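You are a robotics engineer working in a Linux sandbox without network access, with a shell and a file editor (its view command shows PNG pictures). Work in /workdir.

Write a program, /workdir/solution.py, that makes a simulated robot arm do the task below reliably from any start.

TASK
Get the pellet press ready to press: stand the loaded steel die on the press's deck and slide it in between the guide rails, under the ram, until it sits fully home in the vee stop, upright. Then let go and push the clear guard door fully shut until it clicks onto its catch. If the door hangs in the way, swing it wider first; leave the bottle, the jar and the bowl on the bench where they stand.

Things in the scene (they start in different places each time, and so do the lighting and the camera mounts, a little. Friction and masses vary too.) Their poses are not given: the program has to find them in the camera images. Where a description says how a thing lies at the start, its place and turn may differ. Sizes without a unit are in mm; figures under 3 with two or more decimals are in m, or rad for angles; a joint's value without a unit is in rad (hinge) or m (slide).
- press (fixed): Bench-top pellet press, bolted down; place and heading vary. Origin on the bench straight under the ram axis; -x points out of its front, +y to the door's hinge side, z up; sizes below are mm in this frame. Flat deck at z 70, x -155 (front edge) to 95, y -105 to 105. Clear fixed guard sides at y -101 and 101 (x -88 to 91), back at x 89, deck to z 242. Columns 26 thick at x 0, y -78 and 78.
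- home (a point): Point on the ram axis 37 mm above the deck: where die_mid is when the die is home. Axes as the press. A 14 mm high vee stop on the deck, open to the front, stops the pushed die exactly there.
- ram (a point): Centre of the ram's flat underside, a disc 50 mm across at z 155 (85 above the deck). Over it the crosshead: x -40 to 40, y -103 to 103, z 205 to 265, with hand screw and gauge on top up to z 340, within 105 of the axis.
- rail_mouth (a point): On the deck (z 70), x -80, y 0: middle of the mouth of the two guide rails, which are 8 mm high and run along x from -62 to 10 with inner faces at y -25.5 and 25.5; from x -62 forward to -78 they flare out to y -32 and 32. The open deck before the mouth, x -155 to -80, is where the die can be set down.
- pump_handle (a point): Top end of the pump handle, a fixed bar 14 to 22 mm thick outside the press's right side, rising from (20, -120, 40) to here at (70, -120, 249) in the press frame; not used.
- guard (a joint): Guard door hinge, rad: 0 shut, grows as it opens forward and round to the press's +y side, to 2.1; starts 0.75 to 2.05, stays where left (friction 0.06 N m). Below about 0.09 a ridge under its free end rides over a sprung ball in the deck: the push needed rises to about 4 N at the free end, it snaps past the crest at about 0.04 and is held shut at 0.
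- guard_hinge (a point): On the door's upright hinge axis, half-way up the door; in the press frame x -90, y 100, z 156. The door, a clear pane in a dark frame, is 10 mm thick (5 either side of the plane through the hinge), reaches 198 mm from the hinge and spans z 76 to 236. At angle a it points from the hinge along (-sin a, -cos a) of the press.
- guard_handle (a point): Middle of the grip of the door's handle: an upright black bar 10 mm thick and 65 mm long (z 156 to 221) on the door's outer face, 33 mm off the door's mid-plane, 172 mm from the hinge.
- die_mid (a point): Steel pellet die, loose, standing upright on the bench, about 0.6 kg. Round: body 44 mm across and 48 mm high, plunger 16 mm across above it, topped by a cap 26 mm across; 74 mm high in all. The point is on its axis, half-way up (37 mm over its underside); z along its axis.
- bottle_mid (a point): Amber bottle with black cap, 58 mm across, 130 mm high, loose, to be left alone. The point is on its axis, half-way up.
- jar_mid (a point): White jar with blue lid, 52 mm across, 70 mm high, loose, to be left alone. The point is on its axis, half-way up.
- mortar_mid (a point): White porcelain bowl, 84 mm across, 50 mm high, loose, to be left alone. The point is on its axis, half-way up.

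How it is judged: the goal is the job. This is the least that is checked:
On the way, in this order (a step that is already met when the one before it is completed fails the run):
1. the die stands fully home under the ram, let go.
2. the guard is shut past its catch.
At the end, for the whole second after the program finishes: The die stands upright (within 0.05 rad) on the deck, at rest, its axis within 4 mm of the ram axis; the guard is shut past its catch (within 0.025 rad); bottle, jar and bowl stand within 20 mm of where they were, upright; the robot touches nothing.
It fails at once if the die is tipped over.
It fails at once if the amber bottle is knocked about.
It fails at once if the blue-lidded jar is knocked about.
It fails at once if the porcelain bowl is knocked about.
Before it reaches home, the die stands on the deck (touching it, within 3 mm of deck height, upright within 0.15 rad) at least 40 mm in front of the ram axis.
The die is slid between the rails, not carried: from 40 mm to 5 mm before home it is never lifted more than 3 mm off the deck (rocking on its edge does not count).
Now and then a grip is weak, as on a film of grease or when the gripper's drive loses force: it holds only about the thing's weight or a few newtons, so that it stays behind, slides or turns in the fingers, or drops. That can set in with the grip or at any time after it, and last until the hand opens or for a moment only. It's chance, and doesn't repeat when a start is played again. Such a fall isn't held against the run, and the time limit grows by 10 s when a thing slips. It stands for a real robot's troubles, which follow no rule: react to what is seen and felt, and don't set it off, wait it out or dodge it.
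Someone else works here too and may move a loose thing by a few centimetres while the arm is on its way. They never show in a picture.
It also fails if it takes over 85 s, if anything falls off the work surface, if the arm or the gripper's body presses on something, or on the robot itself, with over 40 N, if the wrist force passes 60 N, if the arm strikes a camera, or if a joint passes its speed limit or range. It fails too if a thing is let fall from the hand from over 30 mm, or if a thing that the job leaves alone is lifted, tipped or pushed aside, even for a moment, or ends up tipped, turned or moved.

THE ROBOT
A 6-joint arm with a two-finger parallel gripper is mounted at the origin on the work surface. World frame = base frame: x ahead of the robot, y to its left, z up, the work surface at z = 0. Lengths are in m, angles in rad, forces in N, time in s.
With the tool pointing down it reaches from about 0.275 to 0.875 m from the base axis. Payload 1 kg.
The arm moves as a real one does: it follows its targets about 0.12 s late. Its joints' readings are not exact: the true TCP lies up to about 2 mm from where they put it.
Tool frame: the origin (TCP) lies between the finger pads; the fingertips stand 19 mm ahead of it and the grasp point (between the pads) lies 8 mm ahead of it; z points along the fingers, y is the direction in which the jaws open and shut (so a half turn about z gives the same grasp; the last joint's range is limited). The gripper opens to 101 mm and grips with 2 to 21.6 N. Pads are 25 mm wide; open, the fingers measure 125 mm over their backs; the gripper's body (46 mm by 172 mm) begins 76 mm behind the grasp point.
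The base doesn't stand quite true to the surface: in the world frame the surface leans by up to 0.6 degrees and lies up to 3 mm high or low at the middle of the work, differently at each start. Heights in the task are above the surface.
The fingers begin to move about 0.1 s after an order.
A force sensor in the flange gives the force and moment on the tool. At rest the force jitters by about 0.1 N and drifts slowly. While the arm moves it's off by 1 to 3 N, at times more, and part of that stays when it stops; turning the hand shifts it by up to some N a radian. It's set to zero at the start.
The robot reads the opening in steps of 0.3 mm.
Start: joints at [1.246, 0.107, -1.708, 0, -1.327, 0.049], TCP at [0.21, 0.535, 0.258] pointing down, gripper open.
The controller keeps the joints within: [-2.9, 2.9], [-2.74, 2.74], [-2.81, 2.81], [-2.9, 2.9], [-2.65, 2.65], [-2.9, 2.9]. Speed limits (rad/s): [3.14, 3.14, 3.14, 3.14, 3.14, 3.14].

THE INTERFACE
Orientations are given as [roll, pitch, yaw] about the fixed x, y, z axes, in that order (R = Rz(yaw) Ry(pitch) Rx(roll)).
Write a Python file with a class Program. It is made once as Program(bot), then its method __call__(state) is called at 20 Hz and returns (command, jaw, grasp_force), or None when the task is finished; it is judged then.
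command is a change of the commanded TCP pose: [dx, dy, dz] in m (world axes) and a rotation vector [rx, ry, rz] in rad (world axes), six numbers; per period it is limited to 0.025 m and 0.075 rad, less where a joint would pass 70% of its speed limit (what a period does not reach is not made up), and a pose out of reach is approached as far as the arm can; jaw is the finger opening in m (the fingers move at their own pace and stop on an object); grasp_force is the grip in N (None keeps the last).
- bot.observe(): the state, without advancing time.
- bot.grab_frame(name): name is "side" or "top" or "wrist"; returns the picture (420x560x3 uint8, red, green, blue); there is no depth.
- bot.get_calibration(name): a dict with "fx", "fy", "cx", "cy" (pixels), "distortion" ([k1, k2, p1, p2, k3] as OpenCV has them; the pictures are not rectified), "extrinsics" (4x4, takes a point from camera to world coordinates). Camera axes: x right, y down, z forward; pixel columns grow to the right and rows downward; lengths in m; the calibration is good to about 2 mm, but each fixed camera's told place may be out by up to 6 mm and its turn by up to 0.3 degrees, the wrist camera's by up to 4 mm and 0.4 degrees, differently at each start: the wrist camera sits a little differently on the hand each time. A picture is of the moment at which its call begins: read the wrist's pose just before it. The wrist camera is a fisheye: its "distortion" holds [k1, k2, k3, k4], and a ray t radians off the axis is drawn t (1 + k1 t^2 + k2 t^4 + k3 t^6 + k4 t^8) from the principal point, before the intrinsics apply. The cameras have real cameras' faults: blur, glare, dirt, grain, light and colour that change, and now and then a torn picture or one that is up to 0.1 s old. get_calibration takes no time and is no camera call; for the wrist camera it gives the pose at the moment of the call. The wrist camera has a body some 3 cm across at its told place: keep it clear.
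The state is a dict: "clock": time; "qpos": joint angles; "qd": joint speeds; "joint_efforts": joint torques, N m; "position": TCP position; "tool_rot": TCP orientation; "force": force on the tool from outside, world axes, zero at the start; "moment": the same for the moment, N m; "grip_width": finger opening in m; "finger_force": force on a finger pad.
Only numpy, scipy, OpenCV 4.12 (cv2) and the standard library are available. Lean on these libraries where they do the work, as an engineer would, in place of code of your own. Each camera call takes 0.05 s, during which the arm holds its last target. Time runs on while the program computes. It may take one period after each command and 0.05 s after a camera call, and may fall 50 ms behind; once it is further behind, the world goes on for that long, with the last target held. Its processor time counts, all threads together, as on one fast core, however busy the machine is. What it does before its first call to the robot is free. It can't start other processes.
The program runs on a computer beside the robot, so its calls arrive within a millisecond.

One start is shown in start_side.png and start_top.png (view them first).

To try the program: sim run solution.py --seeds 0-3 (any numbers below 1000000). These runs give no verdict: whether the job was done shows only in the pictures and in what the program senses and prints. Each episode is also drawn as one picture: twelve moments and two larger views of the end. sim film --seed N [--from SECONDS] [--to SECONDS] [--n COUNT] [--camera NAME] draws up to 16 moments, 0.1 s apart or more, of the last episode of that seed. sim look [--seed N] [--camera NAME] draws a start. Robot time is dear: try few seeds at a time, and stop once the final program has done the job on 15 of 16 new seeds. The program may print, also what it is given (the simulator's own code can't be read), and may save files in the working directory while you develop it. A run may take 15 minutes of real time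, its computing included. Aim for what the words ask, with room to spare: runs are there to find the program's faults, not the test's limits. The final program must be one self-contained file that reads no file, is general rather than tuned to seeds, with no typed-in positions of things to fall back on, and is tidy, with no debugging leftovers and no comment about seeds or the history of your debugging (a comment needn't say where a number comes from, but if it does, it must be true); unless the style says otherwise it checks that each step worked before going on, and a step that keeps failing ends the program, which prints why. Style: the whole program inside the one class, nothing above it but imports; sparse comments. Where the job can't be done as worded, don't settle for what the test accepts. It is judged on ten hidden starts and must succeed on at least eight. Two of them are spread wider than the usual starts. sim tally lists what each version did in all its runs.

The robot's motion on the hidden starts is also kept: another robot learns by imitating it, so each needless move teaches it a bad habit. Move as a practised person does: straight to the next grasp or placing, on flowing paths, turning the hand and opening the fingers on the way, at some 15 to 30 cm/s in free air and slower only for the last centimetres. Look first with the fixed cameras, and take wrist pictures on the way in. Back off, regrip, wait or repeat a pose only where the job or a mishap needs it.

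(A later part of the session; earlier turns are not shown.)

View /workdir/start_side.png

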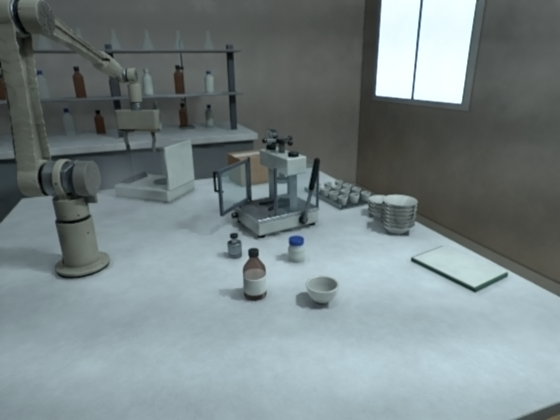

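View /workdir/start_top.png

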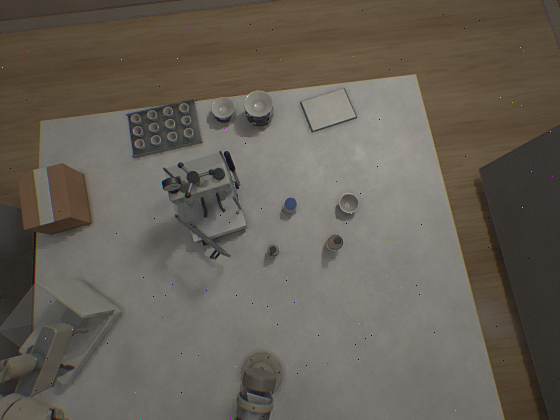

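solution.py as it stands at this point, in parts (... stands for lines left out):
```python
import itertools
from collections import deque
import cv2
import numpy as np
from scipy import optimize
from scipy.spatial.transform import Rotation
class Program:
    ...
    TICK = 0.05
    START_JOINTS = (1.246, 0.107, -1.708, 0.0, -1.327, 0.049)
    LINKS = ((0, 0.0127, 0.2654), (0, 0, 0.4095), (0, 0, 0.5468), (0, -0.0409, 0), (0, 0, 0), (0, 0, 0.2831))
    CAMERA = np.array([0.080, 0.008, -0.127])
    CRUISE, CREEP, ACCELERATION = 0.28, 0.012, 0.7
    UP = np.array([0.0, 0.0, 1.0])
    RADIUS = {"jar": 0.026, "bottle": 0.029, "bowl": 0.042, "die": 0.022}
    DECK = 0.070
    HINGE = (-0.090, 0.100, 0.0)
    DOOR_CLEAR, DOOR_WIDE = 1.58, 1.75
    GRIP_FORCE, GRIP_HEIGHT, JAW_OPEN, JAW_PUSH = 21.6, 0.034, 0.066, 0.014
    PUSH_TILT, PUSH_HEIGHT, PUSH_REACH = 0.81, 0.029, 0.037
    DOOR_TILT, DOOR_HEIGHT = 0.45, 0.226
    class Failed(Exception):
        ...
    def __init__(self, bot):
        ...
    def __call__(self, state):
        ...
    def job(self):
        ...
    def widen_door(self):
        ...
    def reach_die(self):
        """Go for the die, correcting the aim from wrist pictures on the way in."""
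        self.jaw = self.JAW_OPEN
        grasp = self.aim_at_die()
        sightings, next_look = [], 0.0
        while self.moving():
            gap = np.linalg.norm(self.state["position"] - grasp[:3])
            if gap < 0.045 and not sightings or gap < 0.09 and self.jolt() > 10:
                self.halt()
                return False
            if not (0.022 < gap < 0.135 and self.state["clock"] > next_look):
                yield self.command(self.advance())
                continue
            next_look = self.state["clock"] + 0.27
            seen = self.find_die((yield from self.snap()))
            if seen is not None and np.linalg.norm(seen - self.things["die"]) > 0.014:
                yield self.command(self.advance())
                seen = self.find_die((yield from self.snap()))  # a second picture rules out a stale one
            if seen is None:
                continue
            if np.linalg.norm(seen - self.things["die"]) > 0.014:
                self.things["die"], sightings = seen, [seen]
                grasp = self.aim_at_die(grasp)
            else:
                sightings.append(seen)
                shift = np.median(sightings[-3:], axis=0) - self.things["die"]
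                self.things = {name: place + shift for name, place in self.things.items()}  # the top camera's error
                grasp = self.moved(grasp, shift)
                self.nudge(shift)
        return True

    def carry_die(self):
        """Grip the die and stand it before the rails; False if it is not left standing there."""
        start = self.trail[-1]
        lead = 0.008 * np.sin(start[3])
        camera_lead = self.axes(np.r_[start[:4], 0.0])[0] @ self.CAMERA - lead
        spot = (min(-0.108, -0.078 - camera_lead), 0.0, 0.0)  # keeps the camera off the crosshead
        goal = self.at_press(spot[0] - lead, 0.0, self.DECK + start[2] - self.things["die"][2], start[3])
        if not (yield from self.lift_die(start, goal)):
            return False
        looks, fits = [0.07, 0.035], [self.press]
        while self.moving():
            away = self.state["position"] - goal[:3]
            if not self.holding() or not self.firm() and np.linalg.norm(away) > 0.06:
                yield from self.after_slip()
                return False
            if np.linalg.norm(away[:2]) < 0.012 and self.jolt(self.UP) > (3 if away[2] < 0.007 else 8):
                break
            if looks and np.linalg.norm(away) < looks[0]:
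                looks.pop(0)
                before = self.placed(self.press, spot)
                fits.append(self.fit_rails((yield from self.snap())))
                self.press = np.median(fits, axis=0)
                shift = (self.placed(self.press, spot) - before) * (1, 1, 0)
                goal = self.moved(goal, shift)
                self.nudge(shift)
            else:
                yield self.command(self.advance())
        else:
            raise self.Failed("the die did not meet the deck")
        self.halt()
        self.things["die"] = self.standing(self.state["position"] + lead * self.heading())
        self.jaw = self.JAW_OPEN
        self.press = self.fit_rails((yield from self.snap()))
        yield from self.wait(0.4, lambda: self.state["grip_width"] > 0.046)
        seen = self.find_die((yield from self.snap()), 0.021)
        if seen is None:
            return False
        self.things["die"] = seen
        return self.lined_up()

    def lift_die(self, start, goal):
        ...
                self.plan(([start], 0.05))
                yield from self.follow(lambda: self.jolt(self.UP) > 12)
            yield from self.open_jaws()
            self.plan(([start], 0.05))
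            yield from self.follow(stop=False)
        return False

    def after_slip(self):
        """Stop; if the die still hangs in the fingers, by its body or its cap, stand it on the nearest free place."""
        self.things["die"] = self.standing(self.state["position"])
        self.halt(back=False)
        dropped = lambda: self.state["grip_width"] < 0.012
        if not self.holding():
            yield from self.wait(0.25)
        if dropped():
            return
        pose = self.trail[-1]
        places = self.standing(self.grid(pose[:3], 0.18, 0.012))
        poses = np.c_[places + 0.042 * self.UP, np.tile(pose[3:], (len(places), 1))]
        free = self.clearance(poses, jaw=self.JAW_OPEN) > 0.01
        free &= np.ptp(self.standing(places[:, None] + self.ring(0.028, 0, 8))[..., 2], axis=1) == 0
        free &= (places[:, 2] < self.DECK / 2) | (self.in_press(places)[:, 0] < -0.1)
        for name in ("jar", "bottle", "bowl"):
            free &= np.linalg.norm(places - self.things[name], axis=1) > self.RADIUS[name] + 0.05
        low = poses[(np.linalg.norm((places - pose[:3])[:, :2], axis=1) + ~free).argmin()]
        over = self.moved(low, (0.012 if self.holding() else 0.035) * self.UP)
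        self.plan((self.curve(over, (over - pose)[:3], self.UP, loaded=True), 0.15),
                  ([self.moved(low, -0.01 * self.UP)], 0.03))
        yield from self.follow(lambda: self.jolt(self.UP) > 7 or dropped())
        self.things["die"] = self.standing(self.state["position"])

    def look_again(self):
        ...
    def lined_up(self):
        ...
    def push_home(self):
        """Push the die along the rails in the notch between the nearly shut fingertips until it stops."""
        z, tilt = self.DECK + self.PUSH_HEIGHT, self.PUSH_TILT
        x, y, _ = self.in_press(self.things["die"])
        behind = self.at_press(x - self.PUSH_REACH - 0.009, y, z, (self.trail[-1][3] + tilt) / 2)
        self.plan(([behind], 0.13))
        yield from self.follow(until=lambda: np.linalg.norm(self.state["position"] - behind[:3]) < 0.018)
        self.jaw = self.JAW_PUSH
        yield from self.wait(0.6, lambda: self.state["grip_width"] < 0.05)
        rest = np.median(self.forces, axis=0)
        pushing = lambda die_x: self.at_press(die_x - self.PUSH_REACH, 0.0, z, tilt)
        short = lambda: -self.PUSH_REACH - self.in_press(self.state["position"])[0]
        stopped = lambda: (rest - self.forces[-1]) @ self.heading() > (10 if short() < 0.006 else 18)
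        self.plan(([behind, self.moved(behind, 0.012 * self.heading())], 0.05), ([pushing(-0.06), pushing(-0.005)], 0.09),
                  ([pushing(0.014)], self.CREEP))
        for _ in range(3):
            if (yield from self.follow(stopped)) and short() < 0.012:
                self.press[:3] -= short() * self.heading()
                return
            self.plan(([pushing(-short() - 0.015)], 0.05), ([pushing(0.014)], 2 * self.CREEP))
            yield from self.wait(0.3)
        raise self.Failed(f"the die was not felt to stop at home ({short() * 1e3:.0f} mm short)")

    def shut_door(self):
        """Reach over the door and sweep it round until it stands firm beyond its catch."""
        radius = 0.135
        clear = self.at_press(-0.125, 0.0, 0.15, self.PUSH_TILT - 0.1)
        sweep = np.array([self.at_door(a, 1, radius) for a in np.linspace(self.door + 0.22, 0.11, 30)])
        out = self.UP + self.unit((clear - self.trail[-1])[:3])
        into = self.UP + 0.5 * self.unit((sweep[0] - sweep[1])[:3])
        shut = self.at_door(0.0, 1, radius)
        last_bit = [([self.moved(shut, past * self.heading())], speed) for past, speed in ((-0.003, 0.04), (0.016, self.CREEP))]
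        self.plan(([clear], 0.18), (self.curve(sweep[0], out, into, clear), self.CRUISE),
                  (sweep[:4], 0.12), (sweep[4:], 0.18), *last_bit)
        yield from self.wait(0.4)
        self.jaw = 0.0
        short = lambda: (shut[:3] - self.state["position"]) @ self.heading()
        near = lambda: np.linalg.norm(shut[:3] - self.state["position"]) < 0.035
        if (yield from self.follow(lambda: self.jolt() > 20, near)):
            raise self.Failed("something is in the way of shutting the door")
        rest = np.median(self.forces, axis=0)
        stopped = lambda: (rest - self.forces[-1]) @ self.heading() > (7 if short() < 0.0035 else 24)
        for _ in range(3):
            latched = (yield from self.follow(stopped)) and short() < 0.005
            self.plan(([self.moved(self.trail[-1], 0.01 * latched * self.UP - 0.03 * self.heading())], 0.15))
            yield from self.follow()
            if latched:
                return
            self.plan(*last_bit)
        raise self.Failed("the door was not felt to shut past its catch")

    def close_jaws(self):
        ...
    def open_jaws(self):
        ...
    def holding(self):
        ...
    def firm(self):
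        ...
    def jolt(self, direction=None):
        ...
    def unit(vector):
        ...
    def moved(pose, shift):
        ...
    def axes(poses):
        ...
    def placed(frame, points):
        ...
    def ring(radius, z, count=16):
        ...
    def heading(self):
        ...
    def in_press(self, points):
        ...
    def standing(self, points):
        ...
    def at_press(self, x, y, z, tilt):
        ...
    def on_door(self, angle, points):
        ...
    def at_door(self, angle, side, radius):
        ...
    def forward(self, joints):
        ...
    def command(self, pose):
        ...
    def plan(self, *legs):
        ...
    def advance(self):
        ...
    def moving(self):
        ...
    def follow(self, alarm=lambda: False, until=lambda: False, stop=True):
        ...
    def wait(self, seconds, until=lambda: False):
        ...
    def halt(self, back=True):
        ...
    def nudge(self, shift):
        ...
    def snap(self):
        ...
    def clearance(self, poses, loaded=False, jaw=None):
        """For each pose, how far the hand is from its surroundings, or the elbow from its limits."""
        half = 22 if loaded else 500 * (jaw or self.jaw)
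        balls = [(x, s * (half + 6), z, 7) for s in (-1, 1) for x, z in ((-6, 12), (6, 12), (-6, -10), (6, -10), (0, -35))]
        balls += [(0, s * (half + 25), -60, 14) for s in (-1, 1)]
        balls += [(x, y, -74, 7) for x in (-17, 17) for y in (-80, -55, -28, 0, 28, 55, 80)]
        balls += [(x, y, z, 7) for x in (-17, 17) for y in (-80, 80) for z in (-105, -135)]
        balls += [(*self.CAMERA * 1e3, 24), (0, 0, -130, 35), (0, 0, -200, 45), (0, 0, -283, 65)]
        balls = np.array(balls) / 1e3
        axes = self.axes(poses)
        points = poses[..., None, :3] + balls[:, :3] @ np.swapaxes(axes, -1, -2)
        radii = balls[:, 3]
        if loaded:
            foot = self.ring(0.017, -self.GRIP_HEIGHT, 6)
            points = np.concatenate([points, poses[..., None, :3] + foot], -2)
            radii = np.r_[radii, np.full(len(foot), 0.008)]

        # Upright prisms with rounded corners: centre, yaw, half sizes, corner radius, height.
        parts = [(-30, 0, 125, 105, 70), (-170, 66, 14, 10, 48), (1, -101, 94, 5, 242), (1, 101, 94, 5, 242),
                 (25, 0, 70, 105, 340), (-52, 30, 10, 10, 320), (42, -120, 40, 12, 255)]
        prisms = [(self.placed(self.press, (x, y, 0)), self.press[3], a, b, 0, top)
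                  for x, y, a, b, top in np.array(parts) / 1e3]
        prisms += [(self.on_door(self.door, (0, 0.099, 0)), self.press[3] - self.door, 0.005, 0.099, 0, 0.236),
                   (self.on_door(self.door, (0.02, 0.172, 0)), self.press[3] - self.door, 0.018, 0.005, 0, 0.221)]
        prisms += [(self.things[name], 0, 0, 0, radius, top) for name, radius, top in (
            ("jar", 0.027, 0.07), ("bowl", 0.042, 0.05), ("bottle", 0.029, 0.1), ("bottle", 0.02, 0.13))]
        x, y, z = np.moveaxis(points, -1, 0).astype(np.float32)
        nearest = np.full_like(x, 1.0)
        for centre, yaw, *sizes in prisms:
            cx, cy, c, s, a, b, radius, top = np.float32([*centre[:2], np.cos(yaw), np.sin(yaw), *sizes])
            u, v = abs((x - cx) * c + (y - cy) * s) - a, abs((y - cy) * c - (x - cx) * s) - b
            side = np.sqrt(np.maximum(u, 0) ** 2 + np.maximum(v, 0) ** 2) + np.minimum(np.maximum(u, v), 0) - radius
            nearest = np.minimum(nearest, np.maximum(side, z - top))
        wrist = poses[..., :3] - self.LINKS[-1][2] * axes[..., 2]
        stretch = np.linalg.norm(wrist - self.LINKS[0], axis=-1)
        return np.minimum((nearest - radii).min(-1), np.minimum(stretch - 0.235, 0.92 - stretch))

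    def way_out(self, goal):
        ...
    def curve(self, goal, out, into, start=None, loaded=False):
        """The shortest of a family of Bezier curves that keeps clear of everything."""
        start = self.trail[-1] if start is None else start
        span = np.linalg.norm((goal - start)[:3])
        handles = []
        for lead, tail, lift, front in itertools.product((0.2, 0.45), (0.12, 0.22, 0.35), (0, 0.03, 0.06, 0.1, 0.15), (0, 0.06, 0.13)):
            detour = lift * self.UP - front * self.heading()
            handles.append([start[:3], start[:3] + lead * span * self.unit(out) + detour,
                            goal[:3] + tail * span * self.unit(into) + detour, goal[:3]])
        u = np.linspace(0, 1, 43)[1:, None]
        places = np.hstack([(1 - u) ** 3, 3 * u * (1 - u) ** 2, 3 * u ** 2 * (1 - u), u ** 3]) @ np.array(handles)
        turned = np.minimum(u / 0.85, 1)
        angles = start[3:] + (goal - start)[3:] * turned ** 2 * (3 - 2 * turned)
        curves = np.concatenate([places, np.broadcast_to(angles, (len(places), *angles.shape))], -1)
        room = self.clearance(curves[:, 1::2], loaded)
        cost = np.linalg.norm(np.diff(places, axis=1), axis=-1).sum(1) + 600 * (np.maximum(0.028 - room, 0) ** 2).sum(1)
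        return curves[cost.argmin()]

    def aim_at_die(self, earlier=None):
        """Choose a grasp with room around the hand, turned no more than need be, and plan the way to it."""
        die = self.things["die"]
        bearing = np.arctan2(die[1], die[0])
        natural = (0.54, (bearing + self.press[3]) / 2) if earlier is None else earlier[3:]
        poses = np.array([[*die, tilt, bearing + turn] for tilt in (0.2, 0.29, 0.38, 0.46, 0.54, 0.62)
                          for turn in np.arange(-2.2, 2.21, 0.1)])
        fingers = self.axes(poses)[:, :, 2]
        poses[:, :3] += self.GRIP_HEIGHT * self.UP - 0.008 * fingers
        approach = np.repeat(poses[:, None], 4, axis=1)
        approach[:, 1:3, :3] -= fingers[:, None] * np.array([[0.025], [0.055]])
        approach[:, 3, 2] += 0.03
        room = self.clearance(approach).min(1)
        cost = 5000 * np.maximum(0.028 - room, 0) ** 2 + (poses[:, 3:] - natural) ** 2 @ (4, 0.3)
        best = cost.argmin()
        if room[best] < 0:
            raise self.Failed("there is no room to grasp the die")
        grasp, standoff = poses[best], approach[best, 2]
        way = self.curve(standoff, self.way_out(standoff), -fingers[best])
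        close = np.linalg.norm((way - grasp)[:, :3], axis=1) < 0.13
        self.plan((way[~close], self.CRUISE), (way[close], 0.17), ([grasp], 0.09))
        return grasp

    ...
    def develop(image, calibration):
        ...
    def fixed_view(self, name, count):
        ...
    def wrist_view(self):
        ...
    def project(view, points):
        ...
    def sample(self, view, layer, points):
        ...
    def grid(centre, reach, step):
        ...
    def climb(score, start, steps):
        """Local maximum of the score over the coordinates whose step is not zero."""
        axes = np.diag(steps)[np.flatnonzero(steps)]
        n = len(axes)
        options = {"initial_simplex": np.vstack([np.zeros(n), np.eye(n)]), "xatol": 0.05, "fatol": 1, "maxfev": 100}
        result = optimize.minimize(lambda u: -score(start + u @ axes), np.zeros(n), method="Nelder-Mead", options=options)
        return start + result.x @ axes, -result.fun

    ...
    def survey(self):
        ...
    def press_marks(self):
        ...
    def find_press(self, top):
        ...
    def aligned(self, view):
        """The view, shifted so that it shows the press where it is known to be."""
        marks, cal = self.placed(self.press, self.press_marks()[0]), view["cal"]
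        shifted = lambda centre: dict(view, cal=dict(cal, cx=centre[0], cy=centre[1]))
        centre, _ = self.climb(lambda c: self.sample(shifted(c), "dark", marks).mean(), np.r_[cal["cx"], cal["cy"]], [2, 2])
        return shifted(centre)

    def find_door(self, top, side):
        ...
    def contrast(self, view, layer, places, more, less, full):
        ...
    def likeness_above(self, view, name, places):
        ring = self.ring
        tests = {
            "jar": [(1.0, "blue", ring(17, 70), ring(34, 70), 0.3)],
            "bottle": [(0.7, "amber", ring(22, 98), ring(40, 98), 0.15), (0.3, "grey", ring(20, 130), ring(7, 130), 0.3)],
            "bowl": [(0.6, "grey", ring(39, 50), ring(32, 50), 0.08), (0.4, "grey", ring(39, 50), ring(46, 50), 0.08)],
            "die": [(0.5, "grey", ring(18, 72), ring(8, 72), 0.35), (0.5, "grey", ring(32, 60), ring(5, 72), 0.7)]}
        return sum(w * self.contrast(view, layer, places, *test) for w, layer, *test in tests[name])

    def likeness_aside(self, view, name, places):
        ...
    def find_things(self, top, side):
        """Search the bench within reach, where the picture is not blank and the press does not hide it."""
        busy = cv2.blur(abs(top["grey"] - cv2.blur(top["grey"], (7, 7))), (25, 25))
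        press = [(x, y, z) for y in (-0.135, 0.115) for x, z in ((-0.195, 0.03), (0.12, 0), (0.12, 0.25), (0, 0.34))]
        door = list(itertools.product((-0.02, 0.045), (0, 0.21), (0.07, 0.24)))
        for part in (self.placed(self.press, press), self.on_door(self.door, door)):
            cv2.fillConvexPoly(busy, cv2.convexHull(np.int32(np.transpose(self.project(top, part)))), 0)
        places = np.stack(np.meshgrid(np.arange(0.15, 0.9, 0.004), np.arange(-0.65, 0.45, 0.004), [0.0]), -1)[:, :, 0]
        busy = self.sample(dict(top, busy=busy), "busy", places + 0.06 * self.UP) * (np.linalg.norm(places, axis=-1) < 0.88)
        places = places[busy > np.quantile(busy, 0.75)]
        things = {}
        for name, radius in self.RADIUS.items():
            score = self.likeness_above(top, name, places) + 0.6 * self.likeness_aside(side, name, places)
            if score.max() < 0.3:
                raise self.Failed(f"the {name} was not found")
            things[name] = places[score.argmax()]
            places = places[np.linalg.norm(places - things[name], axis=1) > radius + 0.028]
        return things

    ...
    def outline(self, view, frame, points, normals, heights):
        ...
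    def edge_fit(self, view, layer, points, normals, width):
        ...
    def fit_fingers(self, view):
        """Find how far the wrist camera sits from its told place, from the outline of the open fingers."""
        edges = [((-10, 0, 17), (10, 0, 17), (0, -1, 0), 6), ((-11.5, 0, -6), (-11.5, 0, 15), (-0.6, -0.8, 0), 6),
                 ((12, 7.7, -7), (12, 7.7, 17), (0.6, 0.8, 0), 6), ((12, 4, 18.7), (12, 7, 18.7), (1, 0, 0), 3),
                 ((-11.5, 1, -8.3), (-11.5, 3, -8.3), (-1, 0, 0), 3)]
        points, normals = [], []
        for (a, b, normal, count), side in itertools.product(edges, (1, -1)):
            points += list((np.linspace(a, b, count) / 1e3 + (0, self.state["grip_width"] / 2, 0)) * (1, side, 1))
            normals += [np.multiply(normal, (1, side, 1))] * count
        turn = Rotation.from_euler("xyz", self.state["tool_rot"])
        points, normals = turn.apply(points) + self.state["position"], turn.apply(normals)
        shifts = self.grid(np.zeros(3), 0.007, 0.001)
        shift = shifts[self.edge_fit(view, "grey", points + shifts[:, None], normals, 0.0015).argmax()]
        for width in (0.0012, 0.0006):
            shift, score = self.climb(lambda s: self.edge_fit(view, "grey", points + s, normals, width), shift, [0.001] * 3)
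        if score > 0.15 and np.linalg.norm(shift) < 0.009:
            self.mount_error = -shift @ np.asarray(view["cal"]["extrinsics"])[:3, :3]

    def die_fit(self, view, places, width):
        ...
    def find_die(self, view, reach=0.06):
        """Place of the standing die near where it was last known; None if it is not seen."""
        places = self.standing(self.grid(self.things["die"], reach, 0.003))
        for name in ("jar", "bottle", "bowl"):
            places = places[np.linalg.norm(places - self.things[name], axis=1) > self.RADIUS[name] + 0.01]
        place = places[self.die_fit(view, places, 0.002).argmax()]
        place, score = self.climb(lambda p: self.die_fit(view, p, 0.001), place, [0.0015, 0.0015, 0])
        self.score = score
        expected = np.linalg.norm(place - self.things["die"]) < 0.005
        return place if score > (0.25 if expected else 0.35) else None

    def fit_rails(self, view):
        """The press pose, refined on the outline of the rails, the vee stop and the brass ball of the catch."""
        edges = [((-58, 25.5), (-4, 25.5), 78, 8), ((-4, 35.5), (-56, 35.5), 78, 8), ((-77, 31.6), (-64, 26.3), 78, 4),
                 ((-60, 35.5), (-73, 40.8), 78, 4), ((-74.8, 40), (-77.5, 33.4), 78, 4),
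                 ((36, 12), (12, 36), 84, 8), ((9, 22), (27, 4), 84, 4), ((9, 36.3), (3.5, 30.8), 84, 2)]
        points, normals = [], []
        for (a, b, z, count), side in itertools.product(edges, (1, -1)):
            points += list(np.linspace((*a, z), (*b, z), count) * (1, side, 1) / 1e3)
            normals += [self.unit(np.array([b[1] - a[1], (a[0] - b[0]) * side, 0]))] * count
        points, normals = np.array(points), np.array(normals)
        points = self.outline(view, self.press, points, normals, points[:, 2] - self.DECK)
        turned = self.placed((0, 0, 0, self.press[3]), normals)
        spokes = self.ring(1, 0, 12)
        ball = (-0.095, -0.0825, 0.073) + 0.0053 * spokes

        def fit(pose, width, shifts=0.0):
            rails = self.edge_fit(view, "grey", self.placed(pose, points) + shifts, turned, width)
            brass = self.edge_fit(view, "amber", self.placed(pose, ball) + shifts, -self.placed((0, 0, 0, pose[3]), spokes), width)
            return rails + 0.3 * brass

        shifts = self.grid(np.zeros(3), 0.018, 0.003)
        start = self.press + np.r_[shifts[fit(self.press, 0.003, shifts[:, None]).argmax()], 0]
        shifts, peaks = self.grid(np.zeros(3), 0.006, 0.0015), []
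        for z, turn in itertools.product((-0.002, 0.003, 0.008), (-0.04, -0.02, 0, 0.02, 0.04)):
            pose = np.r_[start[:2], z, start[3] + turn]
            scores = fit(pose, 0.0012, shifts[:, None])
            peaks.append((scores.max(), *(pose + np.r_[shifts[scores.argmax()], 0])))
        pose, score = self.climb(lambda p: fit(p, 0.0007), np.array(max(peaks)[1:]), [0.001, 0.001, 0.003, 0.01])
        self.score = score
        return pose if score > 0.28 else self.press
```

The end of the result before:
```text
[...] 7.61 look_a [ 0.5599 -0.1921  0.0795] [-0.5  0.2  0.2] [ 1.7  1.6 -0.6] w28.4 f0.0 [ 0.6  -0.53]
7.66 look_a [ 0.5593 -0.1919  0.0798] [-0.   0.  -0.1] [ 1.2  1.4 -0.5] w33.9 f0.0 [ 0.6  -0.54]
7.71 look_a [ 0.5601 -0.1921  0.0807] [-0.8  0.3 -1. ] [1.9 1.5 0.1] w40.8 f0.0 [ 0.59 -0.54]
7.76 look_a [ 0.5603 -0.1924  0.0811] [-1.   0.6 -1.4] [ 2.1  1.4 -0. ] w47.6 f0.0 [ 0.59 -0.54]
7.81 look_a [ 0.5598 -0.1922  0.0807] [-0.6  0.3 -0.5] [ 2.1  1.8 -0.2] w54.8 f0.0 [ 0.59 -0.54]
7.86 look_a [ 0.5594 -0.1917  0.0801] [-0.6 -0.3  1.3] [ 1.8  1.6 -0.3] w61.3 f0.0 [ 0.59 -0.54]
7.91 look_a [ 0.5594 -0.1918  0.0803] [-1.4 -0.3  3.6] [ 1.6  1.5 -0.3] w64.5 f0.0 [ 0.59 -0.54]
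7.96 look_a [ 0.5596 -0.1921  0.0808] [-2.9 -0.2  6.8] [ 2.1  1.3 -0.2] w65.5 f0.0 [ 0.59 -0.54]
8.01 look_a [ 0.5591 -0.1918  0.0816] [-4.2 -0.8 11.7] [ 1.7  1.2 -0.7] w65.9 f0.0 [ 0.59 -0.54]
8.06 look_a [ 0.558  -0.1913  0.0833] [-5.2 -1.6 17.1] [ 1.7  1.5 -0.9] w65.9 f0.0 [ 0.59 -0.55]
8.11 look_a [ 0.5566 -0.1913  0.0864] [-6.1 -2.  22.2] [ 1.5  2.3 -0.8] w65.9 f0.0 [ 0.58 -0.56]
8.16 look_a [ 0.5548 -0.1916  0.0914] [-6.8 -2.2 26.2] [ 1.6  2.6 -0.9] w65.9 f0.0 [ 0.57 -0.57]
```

```bash
cd /workdir && cp solution.py dev/solution_prev.py && python3 - <<'E'
s=open('solution.py').read()
def rep(a,b,n=1):
    global s
    assert s.count(a)==n,(a,s.count(a))
    s=s.replace(a,b)
rep("        self.score = score\n","",2)
rep("gap < 0.09 and self.jolt() > 10","gap < 0.09 and self.jolt() > 12")
rep("""        close = np.linalg.norm((way - grasp)[:, :3], axis=1) < 0.13
        self.plan((way[~close], self.CRUISE), (way[close], 0.17), ([grasp], 0.09))
""","""        far = np.flatnonzero(np.linalg.norm((way - grasp)[:, :3], axis=1) > 0.13).max(initial=0)
        self.plan((way[:far + 1], self.CRUISE), (way[far + 1:], 0.17), ([grasp], 0.09))
""")
rep("""        start = self.trail[-1]
        lead = 0.008""","""        start, empty = self.trail[-1], self.forces[-1][2]
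        lead = 0.008""")
rep("yield from self.after_slip()","yield from self.after_slip(empty)")
rep("def after_slip(self):","def after_slip(self, empty):")
rep("lambda: self.jolt(self.UP) > 7 or dropped())","lambda: self.forces[-1][2] > empty + 4 or dropped())")
rep("""        self.plan(([behind, self.moved(behind, 0.012 * self.heading())], 0.05), ([pushing(-0.06), pushing(-0.005)], 0.09),
                  ([pushing(0.014)], self.CREEP))
""","""        self.plan(([behind, self.moved(behind, 0.012 * self.heading())], 0.05),
                  ([pushing(-0.06), pushing(-0.005)], 0.09), ([pushing(0.014)], self.CREEP))
""")
rep("""        last_bit = [([self.moved(shut, past * self.heading())], speed) for past, speed in ((-0.003, 0.04), (0.016, self.CREEP))]
""","""        last_bit = (([self.moved(shut, -0.003 * self.heading())], 0.04),
                    ([self.moved(shut, 0.016 * self.heading())], self.CREEP))
""")
rep("""        balls = [(x, s * (half + 6), z, 7) for s in (-1, 1) for x, z in ((-6, 12), (6, 12), (-6, -10), (6, -10), (0, -35))]
""","""        finger = ((-6, 12), (6, 12), (-6, -10), (6, -10), (0, -35))
        balls = [(x, s * (half + 6), z, 7) for s in (-1, 1) for x, z in finger]  # place in the tool frame, radius
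""")
rep("""        for lead, tail, lift, front in itertools.product((0.2, 0.45), (0.12, 0.22, 0.35), (0, 0.03, 0.06, 0.1, 0.15), (0, 0.06, 0.13)):
""","""        for lead, tail, lift, front in itertools.product(
                (0.2, 0.45), (0.12, 0.22, 0.35), (0, 0.03, 0.06, 0.1, 0.15), (0, 0.06, 0.13)):
""")
rep("""        result = optimize.minimize(lambda u: -score(start + u @ axes), np.zeros(n), method="Nelder-Mead", options=options)
""","""        cost = lambda u: -score(start + u @ axes)
        result = optimize.minimize(cost, np.zeros(n), method="Nelder-Mead", options=options)
""")
rep("""        centre, _ = self.climb(lambda c: self.sample(shifted(c), "dark", marks).mean(), np.r_[cal["cx"], cal["cy"]], [2, 2])
        return shifted(centre)
""","""        darkness = lambda centre: self.sample(shifted(centre), "dark", marks).mean()
        return shifted(self.climb(darkness, np.r_[cal["cx"], cal["cy"]], [2, 2])[0])
""")
rep("""        places = np.stack(np.meshgrid(np.arange(0.15, 0.9, 0.004), np.arange(-0.65, 0.45, 0.004), [0.0]), -1)[:, :, 0]
        busy = self.sample(dict(top, busy=busy), "busy", places + 0.06 * self.UP) * (np.linalg.norm(places, axis=-1) < 0.88)
""","""        places = np.stack(np.meshgrid(np.arange(0.15, 0.9, 0.004), np.arange(-0.65, 0.45, 0.004), [0.0]), -1)[:, :, 0]
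        in_reach = np.linalg.norm(places, axis=-1) < 0.88
        busy = self.sample(dict(top, busy=busy), "busy", places + 0.06 * self.UP) * in_reach
""")
rep("""            shift, score = self.climb(lambda s: self.edge_fit(view, "grey", points + s, normals, width), shift, [0.001] * 3)
""","""            fit = lambda s: self.edge_fit(view, "grey", points + s, normals, width)
            shift, score = self.climb(fit, shift, [0.001] * 3)
""")
rep("""            brass = self.edge_fit(view, "amber", self.placed(pose, ball) + shifts, -self.placed((0, 0, 0, pose[3]), spokes), width)
""","""            inwards = -self.placed((0, 0, 0, pose[3]), spokes)
            brass = self.edge_fit(view, "amber", self.placed(pose, ball) + shifts, inwards, width)
""")
open('solution.py','w').write(s)
E
awk 'length>120{print FILENAME": "FNR": "length}' solution.py; python3 -m pyflakes solution.py 2>&1 | head; grep -n "score" dev/ts.py dev/fake.py | head; sed -n 618,634p solution.py
```

```bash
cd /workdir && OMP_NUM_THREADS=1 OPENBLAS_NUM_THREADS=1 python3 dev/fake.py | tail -20; python3 dev/ts.py | tail -8
```

```text
solution.py: 664: 122
dev/ts.py:4:src=open('solution.py').read().replace("            things[name] = places[score.argmax()]\n","            things[name] = places[score.argmax()]; far=np.linalg.norm(places-things[name],axis=1)>.03; self.sc[name]='%.2f/%.2f'%(score.max(),score[far].max() if far.any() else 0)\n").replace("        if score < 0.2:","        self.sc={'press':round(float(score),2)}\n        if score < 0.2:")
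    def find_press(self, top):
        dark, light = self.press_marks()
        marks = np.vstack([dark, light])
        weights = np.float32([1 / len(dark)] * len(dark) + [-0.8 / len(light)] * len(light))
        step, rim = 0.005, 45
        xs, ys = np.arange(0.1, 1.15, step), np.arange(-0.7, 0.7, step)
        bench = np.stack(np.meshgrid(xs, ys, [0.0], indexing="ij"), -1)[:, :, 0]
        levels = np.round(marks[:, 2] / 0.015) * 0.015
        plans = {z: cv2.GaussianBlur(self.sample(top, "dark", bench + (0, 0, z)), (0, 0), 0.7) for z in set(levels)}
        peaks = []
        for yaw in np.arange(-1.0, 1.01, 0.05):
            shifts = np.round(self.placed((0, 0, 0, yaw), marks)[:, :2] / step).astype(int) + rim
            score = sum(w * plans[z][i:i - 2 * rim, j:j - 2 * rim] for w, z, (i, j) in zip(weights, levels, shifts))
            i, j = np.unravel_index(score.argmax(), score.shape)
            peaks.append((score[i, j], xs[i + rim], ys[j + rim], 0.0, yaw))
        pose, score = self.climb(lambda pose: self.sample(top, "dark", self.placed(pose, marks)) @ weights,
                                 np.array(max(peaks)[1:]), [0.004, 0.004, 0, 0.03])
```

```text
175 19.3 {'widen': 72, 'reach': 23, 'carry': 5} -2.4104222021035677 [1.62 1.33 1.83] [ 0.69  0.09  0.   -0.07] 0.8062213985734432 [ 0.68 -0.23]
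235 20.0 {'widen': 84, 'reach': 17, 'carry': 8} -2.416614989389934 [1.52 1.33 1.64] [ 0.68  0.03  0.   -0.07] 0.8801087746924983 [ 0.7  -0.42]
290 19.1 {'widen': 92, 'reach': 10, 'carry': 9} -2.4656411632385806 [0.25 1.34 0.59] [0.67 0.05 0.   0.11] 0.9186254898858051 [ 0.61 -0.32]
454 21.6 {'widen': 91, 'reach': 23, 'carry': 21} -2.555728691618115 [1.27 1.58 2.26] [0.63 0.09 0.   0.07] 0.9368280354059624 [ 0.68 -0.43]
483 18.0 {'widen': 98, 'reach': 21, 'carry': 1} -2.5536540846139633 [0.82 1.45 2.2 ] [0.63 0.06 0.   0.2 ] 1.3806678490363202 [ 0.68 -0.11]
17.4 -2.7026958521403883
52 0.72 1.60/0.71 1.45/0.62 0.69/0.30 1.42/0.72 grasp [0.62 0.23] room 26 path 23 gap 41
53 0.72 1.60/0.63 1.32/0.64 0.77/0.31 1.44/0.56 grasp [0.54 0.41] room 29 path 29 gap 132
54 0.71 1.60/0.71 1.36/0.66 0.70/0.33 1.48/0.57 grasp [ 0.54 -0.86] room 28 path 23 gap 36
55 0.68 1.60/0.63 1.18/0.57 0.78/0.25 1.50/0.60 grasp [ 0.54 -0.27] room 90 path 28 gap 104
56 0.73 1.60/0.75 1.38/0.56 0.82/0.29 1.40/0.53 grasp [0.54 1.25] room 25 path 25 gap 34
57 0.71 1.60/0.57 1.46/0.70 0.71/0.29 1.55/0.65 grasp [ 0.54 -0.29] room 20 path 20 gap 37
58 0.77 1.60/0.61 1.50/0.47 0.66/0.26 1.49/0.51 grasp [0.54 0.77] room 25 path 25 gap 48
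59 0.59 1.60/0.79 1.27/0.71 0.76/0.36 1.43/0.62 grasp [ 0.62 -1.26] room 3 path -10 gap 56
```

```bash
cd /workdir && sed -n 660,668p solution.py && python3 - <<'E'
s=open('solution.py').read()
a='''            "bottle": [(0.7, "amber", ring(22, 98), ring(40, 98), 0.15), (0.3, "grey", ring(20, 130), ring(7, 130), 0.3)],
'''
b='''            "bottle": [(0.7, "amber", ring(22, 98), ring(40, 98), 0.15),
                       (0.3, "grey", ring(20, 130), ring(7, 130), 0.3)],
'''
assert a in s
open('solution.py','w').write(s.replace(a,b))
E
awk 'length>120{print FILENAME": "FNR": "length}' solution.py; md5sum solution.py; sim run solution.py --seeds 100-103 | tee -a data/final.txt
```

```text
    def likeness_above(self, view, name, places):
        ring = self.ring
        tests = {
            "jar": [(1.0, "blue", ring(17, 70), ring(34, 70), 0.3)],
            "bottle": [(0.7, "amber", ring(22, 98), ring(40, 98), 0.15), (0.3, "grey", ring(20, 130), ring(7, 130), 0.3)],
            "bowl": [(0.6, "grey", ring(39, 50), ring(32, 50), 0.08), (0.4, "grey", ring(39, 50), ring(46, 50), 0.08)],
            "die": [(0.5, "grey", ring(18, 72), ring(8, 72), 0.35), (0.5, "grey", ring(32, 60), ring(5, 72), 0.7)]}
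        return sum(w * self.contrast(view, layer, places, *test) for w, layer, *test in tests[name])

aea319dcc1e746a11105905397559bec  solution.py
seed 100: ran (19.02 s, 0.23 s of it while the program computed)
  peaks (forces smoothed over 0.04 s; joint_speed as a share of its limit): {'wrist_N': 12.65, 'joint_speed': 0.55}
seed 101: ran (20.83 s, 0.23 s of it while the program computed)
  peaks (forces smoothed over 0.04 s; joint_speed as a share of its limit): {'wrist_N': 12.59, 'joint_speed': 0.36}
seed 102: ran (19.72 s, 0.22 s of it while the program computed)
  peaks (forces smoothed over 0.04 s; joint_speed as a share of its limit): {'wrist_N': 13.61, 'joint_speed': 0.43}; upsets: ['die was moved 26 mm at 3.7 s']
seed 103: ran (18.4 s, 0.2 s of it while the program computed)
  peaks (forces smoothed over 0.04 s; joint_speed as a share of its limit): {'wrist_N': 13.73, 'joint_speed': 0.42}; upsets: ['die was moved 18 mm at 3.4 s']
seed 100 drawn, picture: /workdir/pics/film_93_100.png
seed 101 drawn, picture: /workdir/pics/film_93_101.png
seed 102 drawn, picture: /workdir/pics/film_93_102.png
seed 103 drawn, picture: /workdir/pics/film_93_103.png
4 run
```

View /workdir/pics/film_93_100.png

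View /workdir/pics/film_93_101.png

View /workdir/pics/film_93_102.png

View /workdir/pics/film_93_103.png

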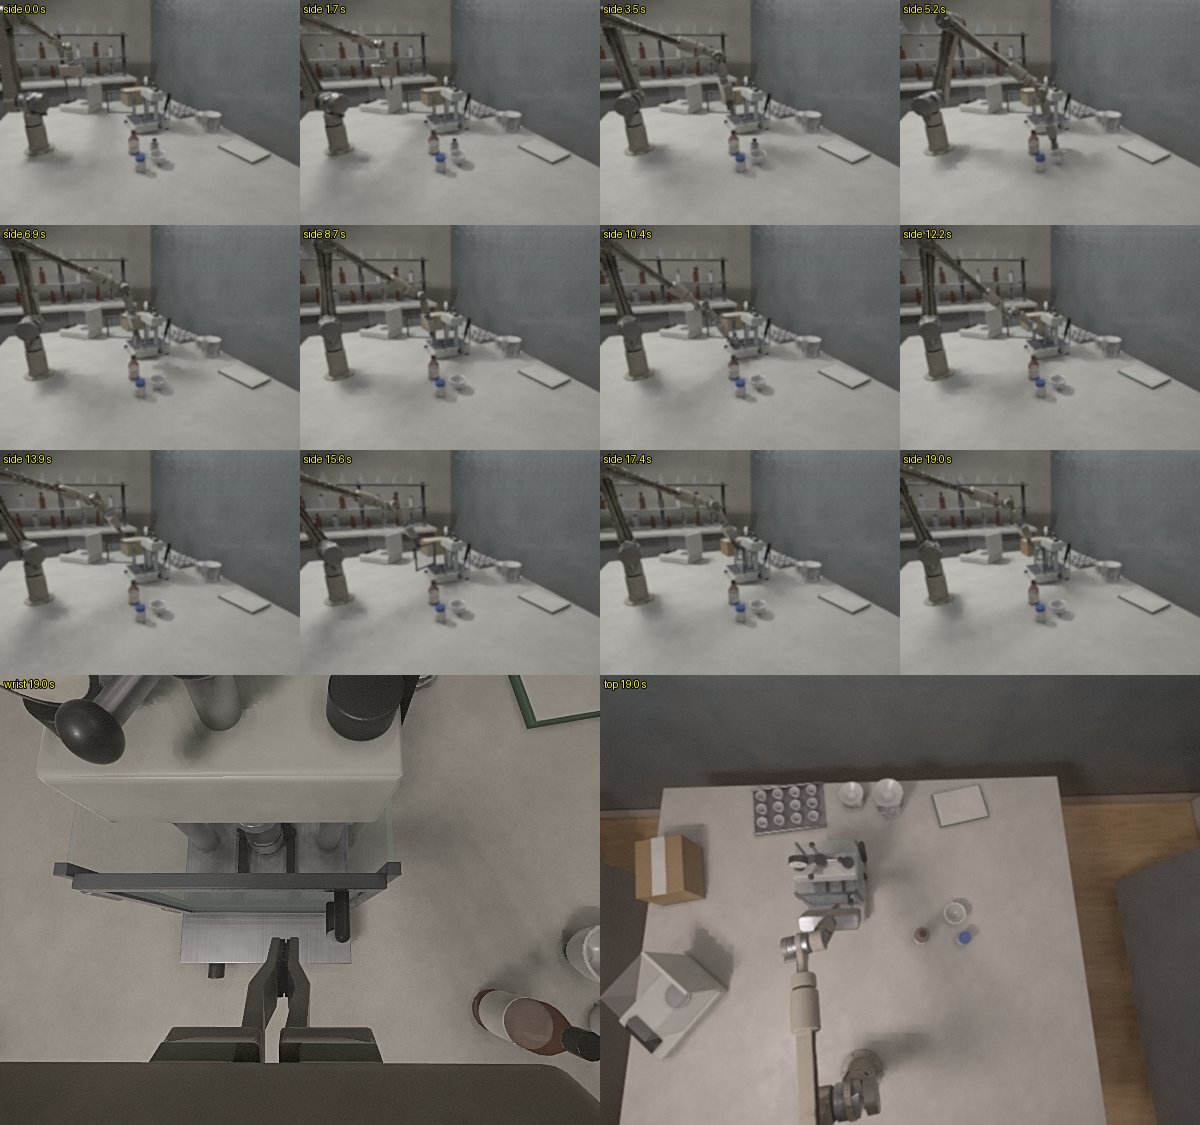

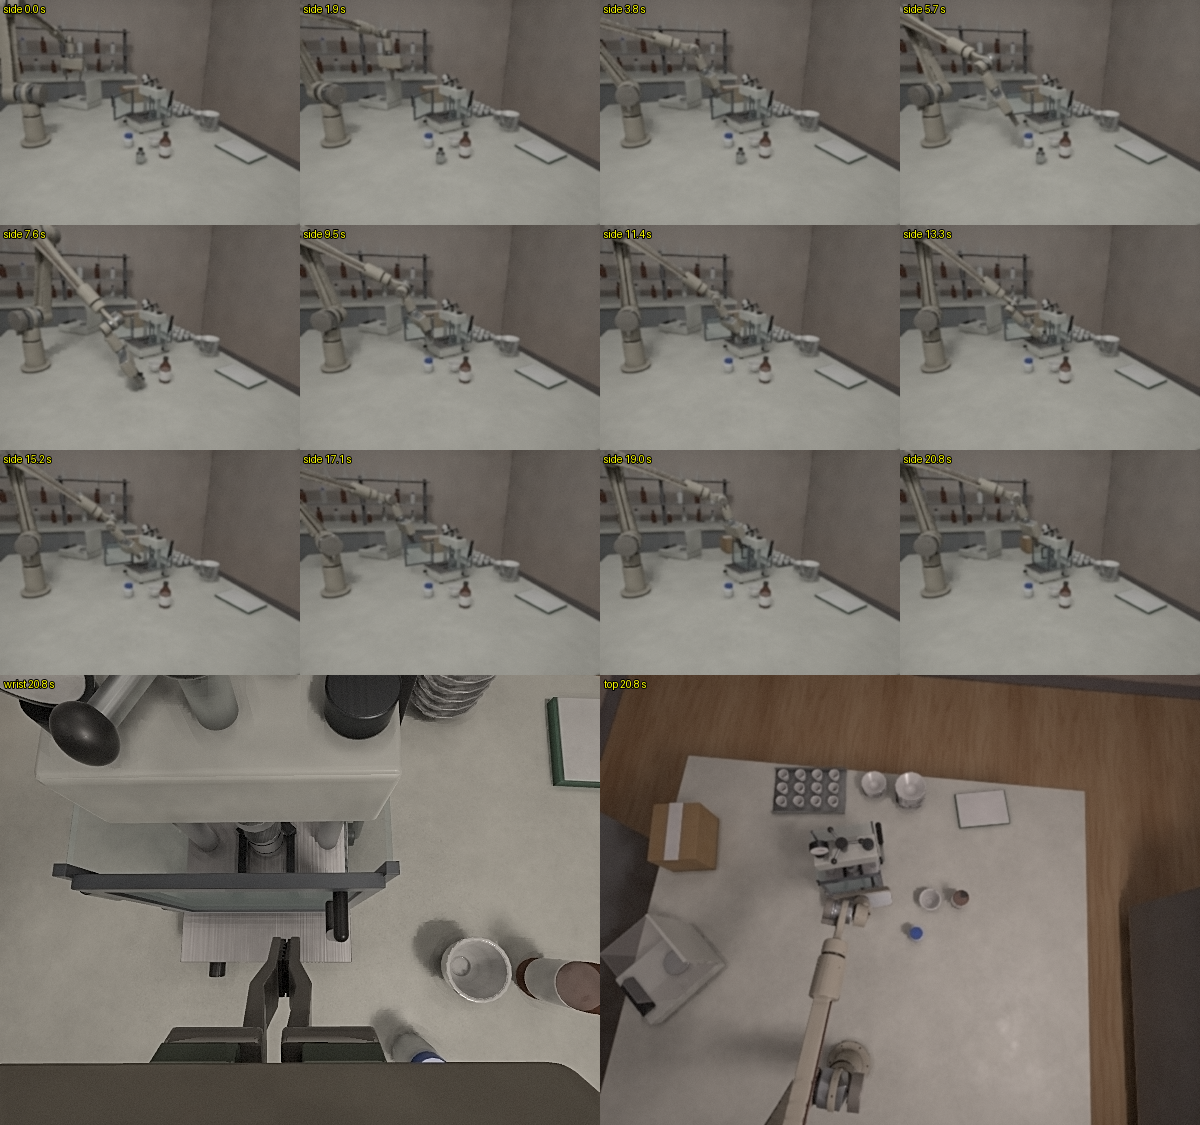

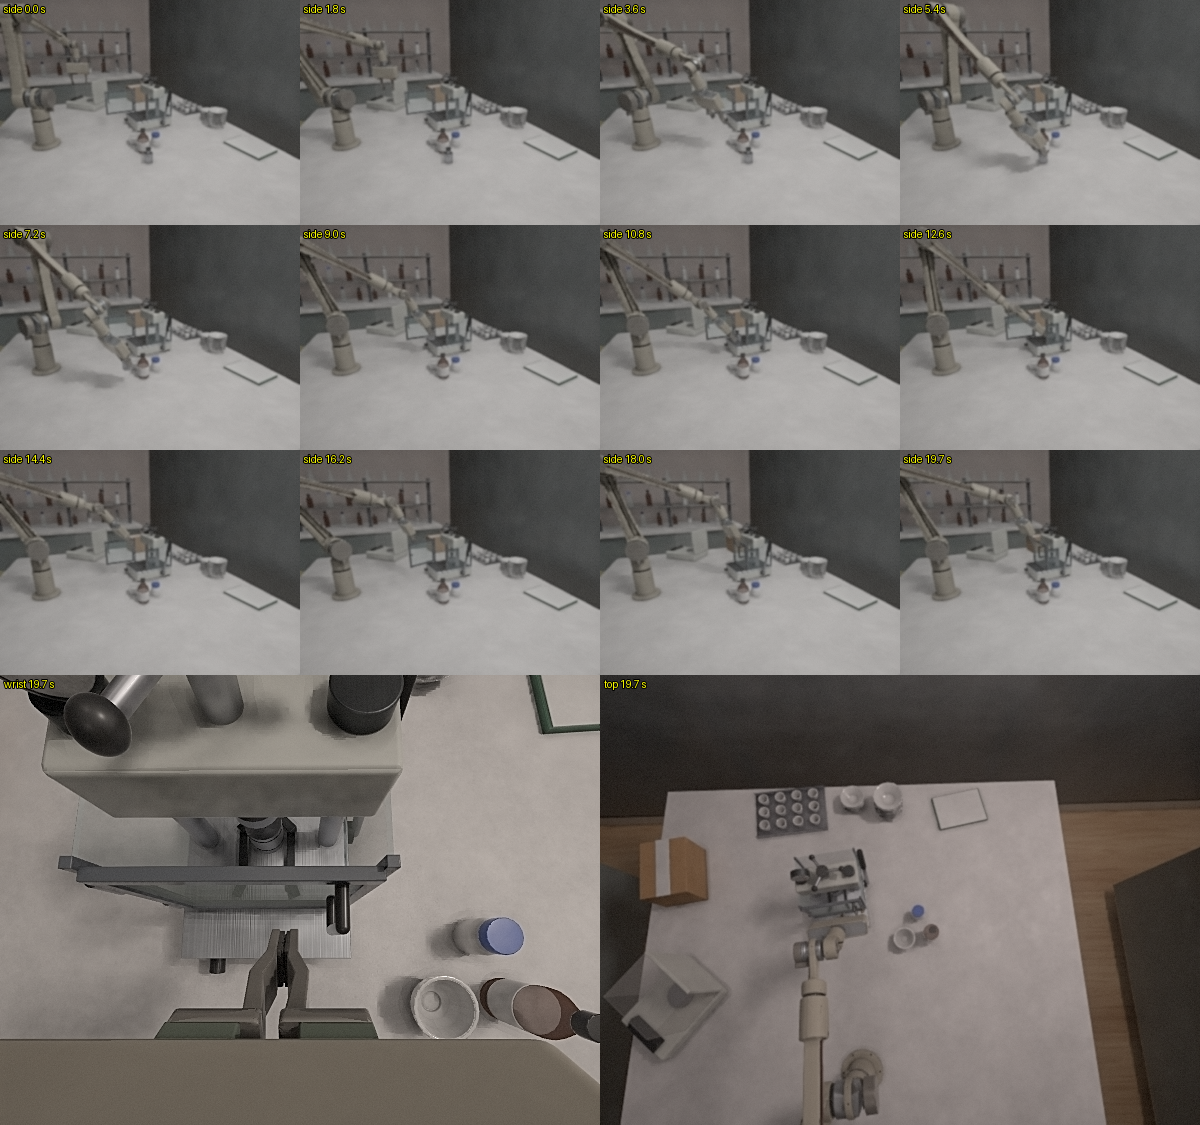

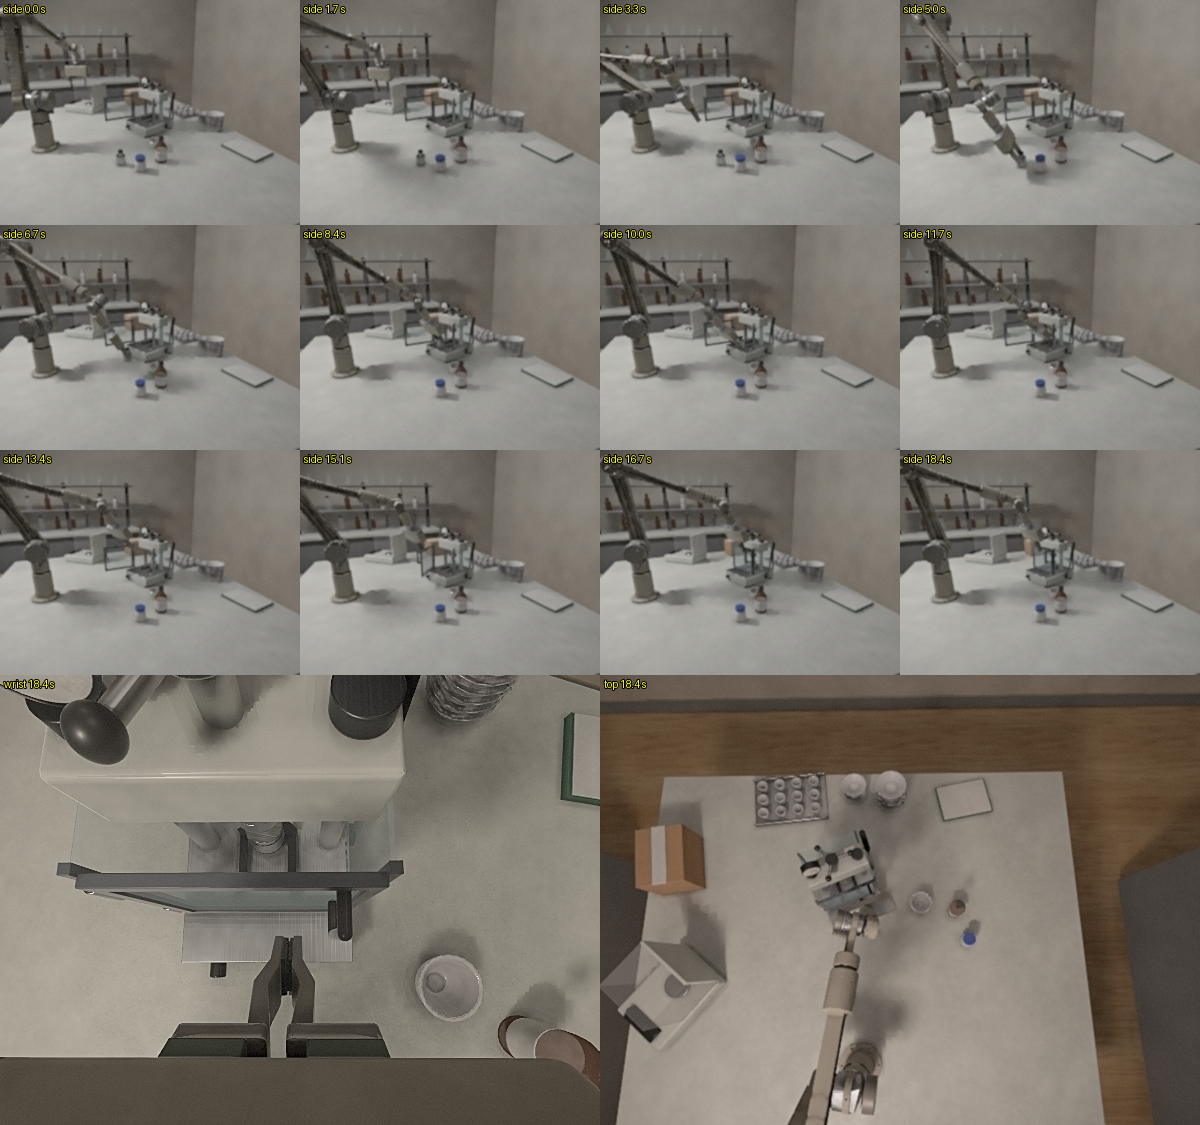

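```bash
cd /workdir && sim run solution.py --seeds 104-109 | tee -a data/final.txt
```

```text
seed 104: ran (23.33 s, 0.28 s of it while the program computed)
  peaks (forces smoothed over 0.04 s; joint_speed as a share of its limit): {'wrist_N': 13.84, 'joint_speed': 0.52}
seed 105: ran (19.87 s, 0.23 s of it while the program computed)
  peaks (forces smoothed over 0.04 s; joint_speed as a share of its limit): {'wrist_N': 12.98, 'joint_speed': 0.34}; upsets: ['die was moved 29 mm at 5.2 s']
seed 106: ran (18.6 s, 0.2 s of it while the program computed)
  peaks (forces smoothed over 0.04 s; joint_speed as a share of its limit): {'wrist_N': 12.78, 'joint_speed': 0.43}
seed 107: ran (20.08 s, 0.18 s of it while the program computed)
  peaks (forces smoothed over 0.04 s; joint_speed as a share of its limit): {'wrist_N': 12.81, 'joint_speed': 0.35}
seed 108: ran (22.39 s, 0.19 s of it while the program computed)
  peaks (forces smoothed over 0.04 s; joint_speed as a share of its limit): {'wrist_N': 13.27, 'joint_speed': 0.52}; upsets: ['die was moved 27 mm at 5.6 s']
seed 109: ran (19.09 s, 0.19 s of it while the program computed)
  peaks (forces smoothed over 0.04 s; joint_speed as a share of its limit): {'wrist_N': 14.28, 'joint_speed': 0.56}
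seed 104 drawn, picture: /workdir/pics/film_99_104.png
seed 105 drawn, picture: /workdir/pics/film_99_105.png
seed 106 drawn, picture: /workdir/pics/film_99_106.png
seed 107 drawn, picture: /workdir/pics/film_99_107.png
seed 108 drawn, picture: /workdir/pics/film_99_108.png
seed 109 drawn, picture: /workdir/pics/film_99_109.png
6 run
```

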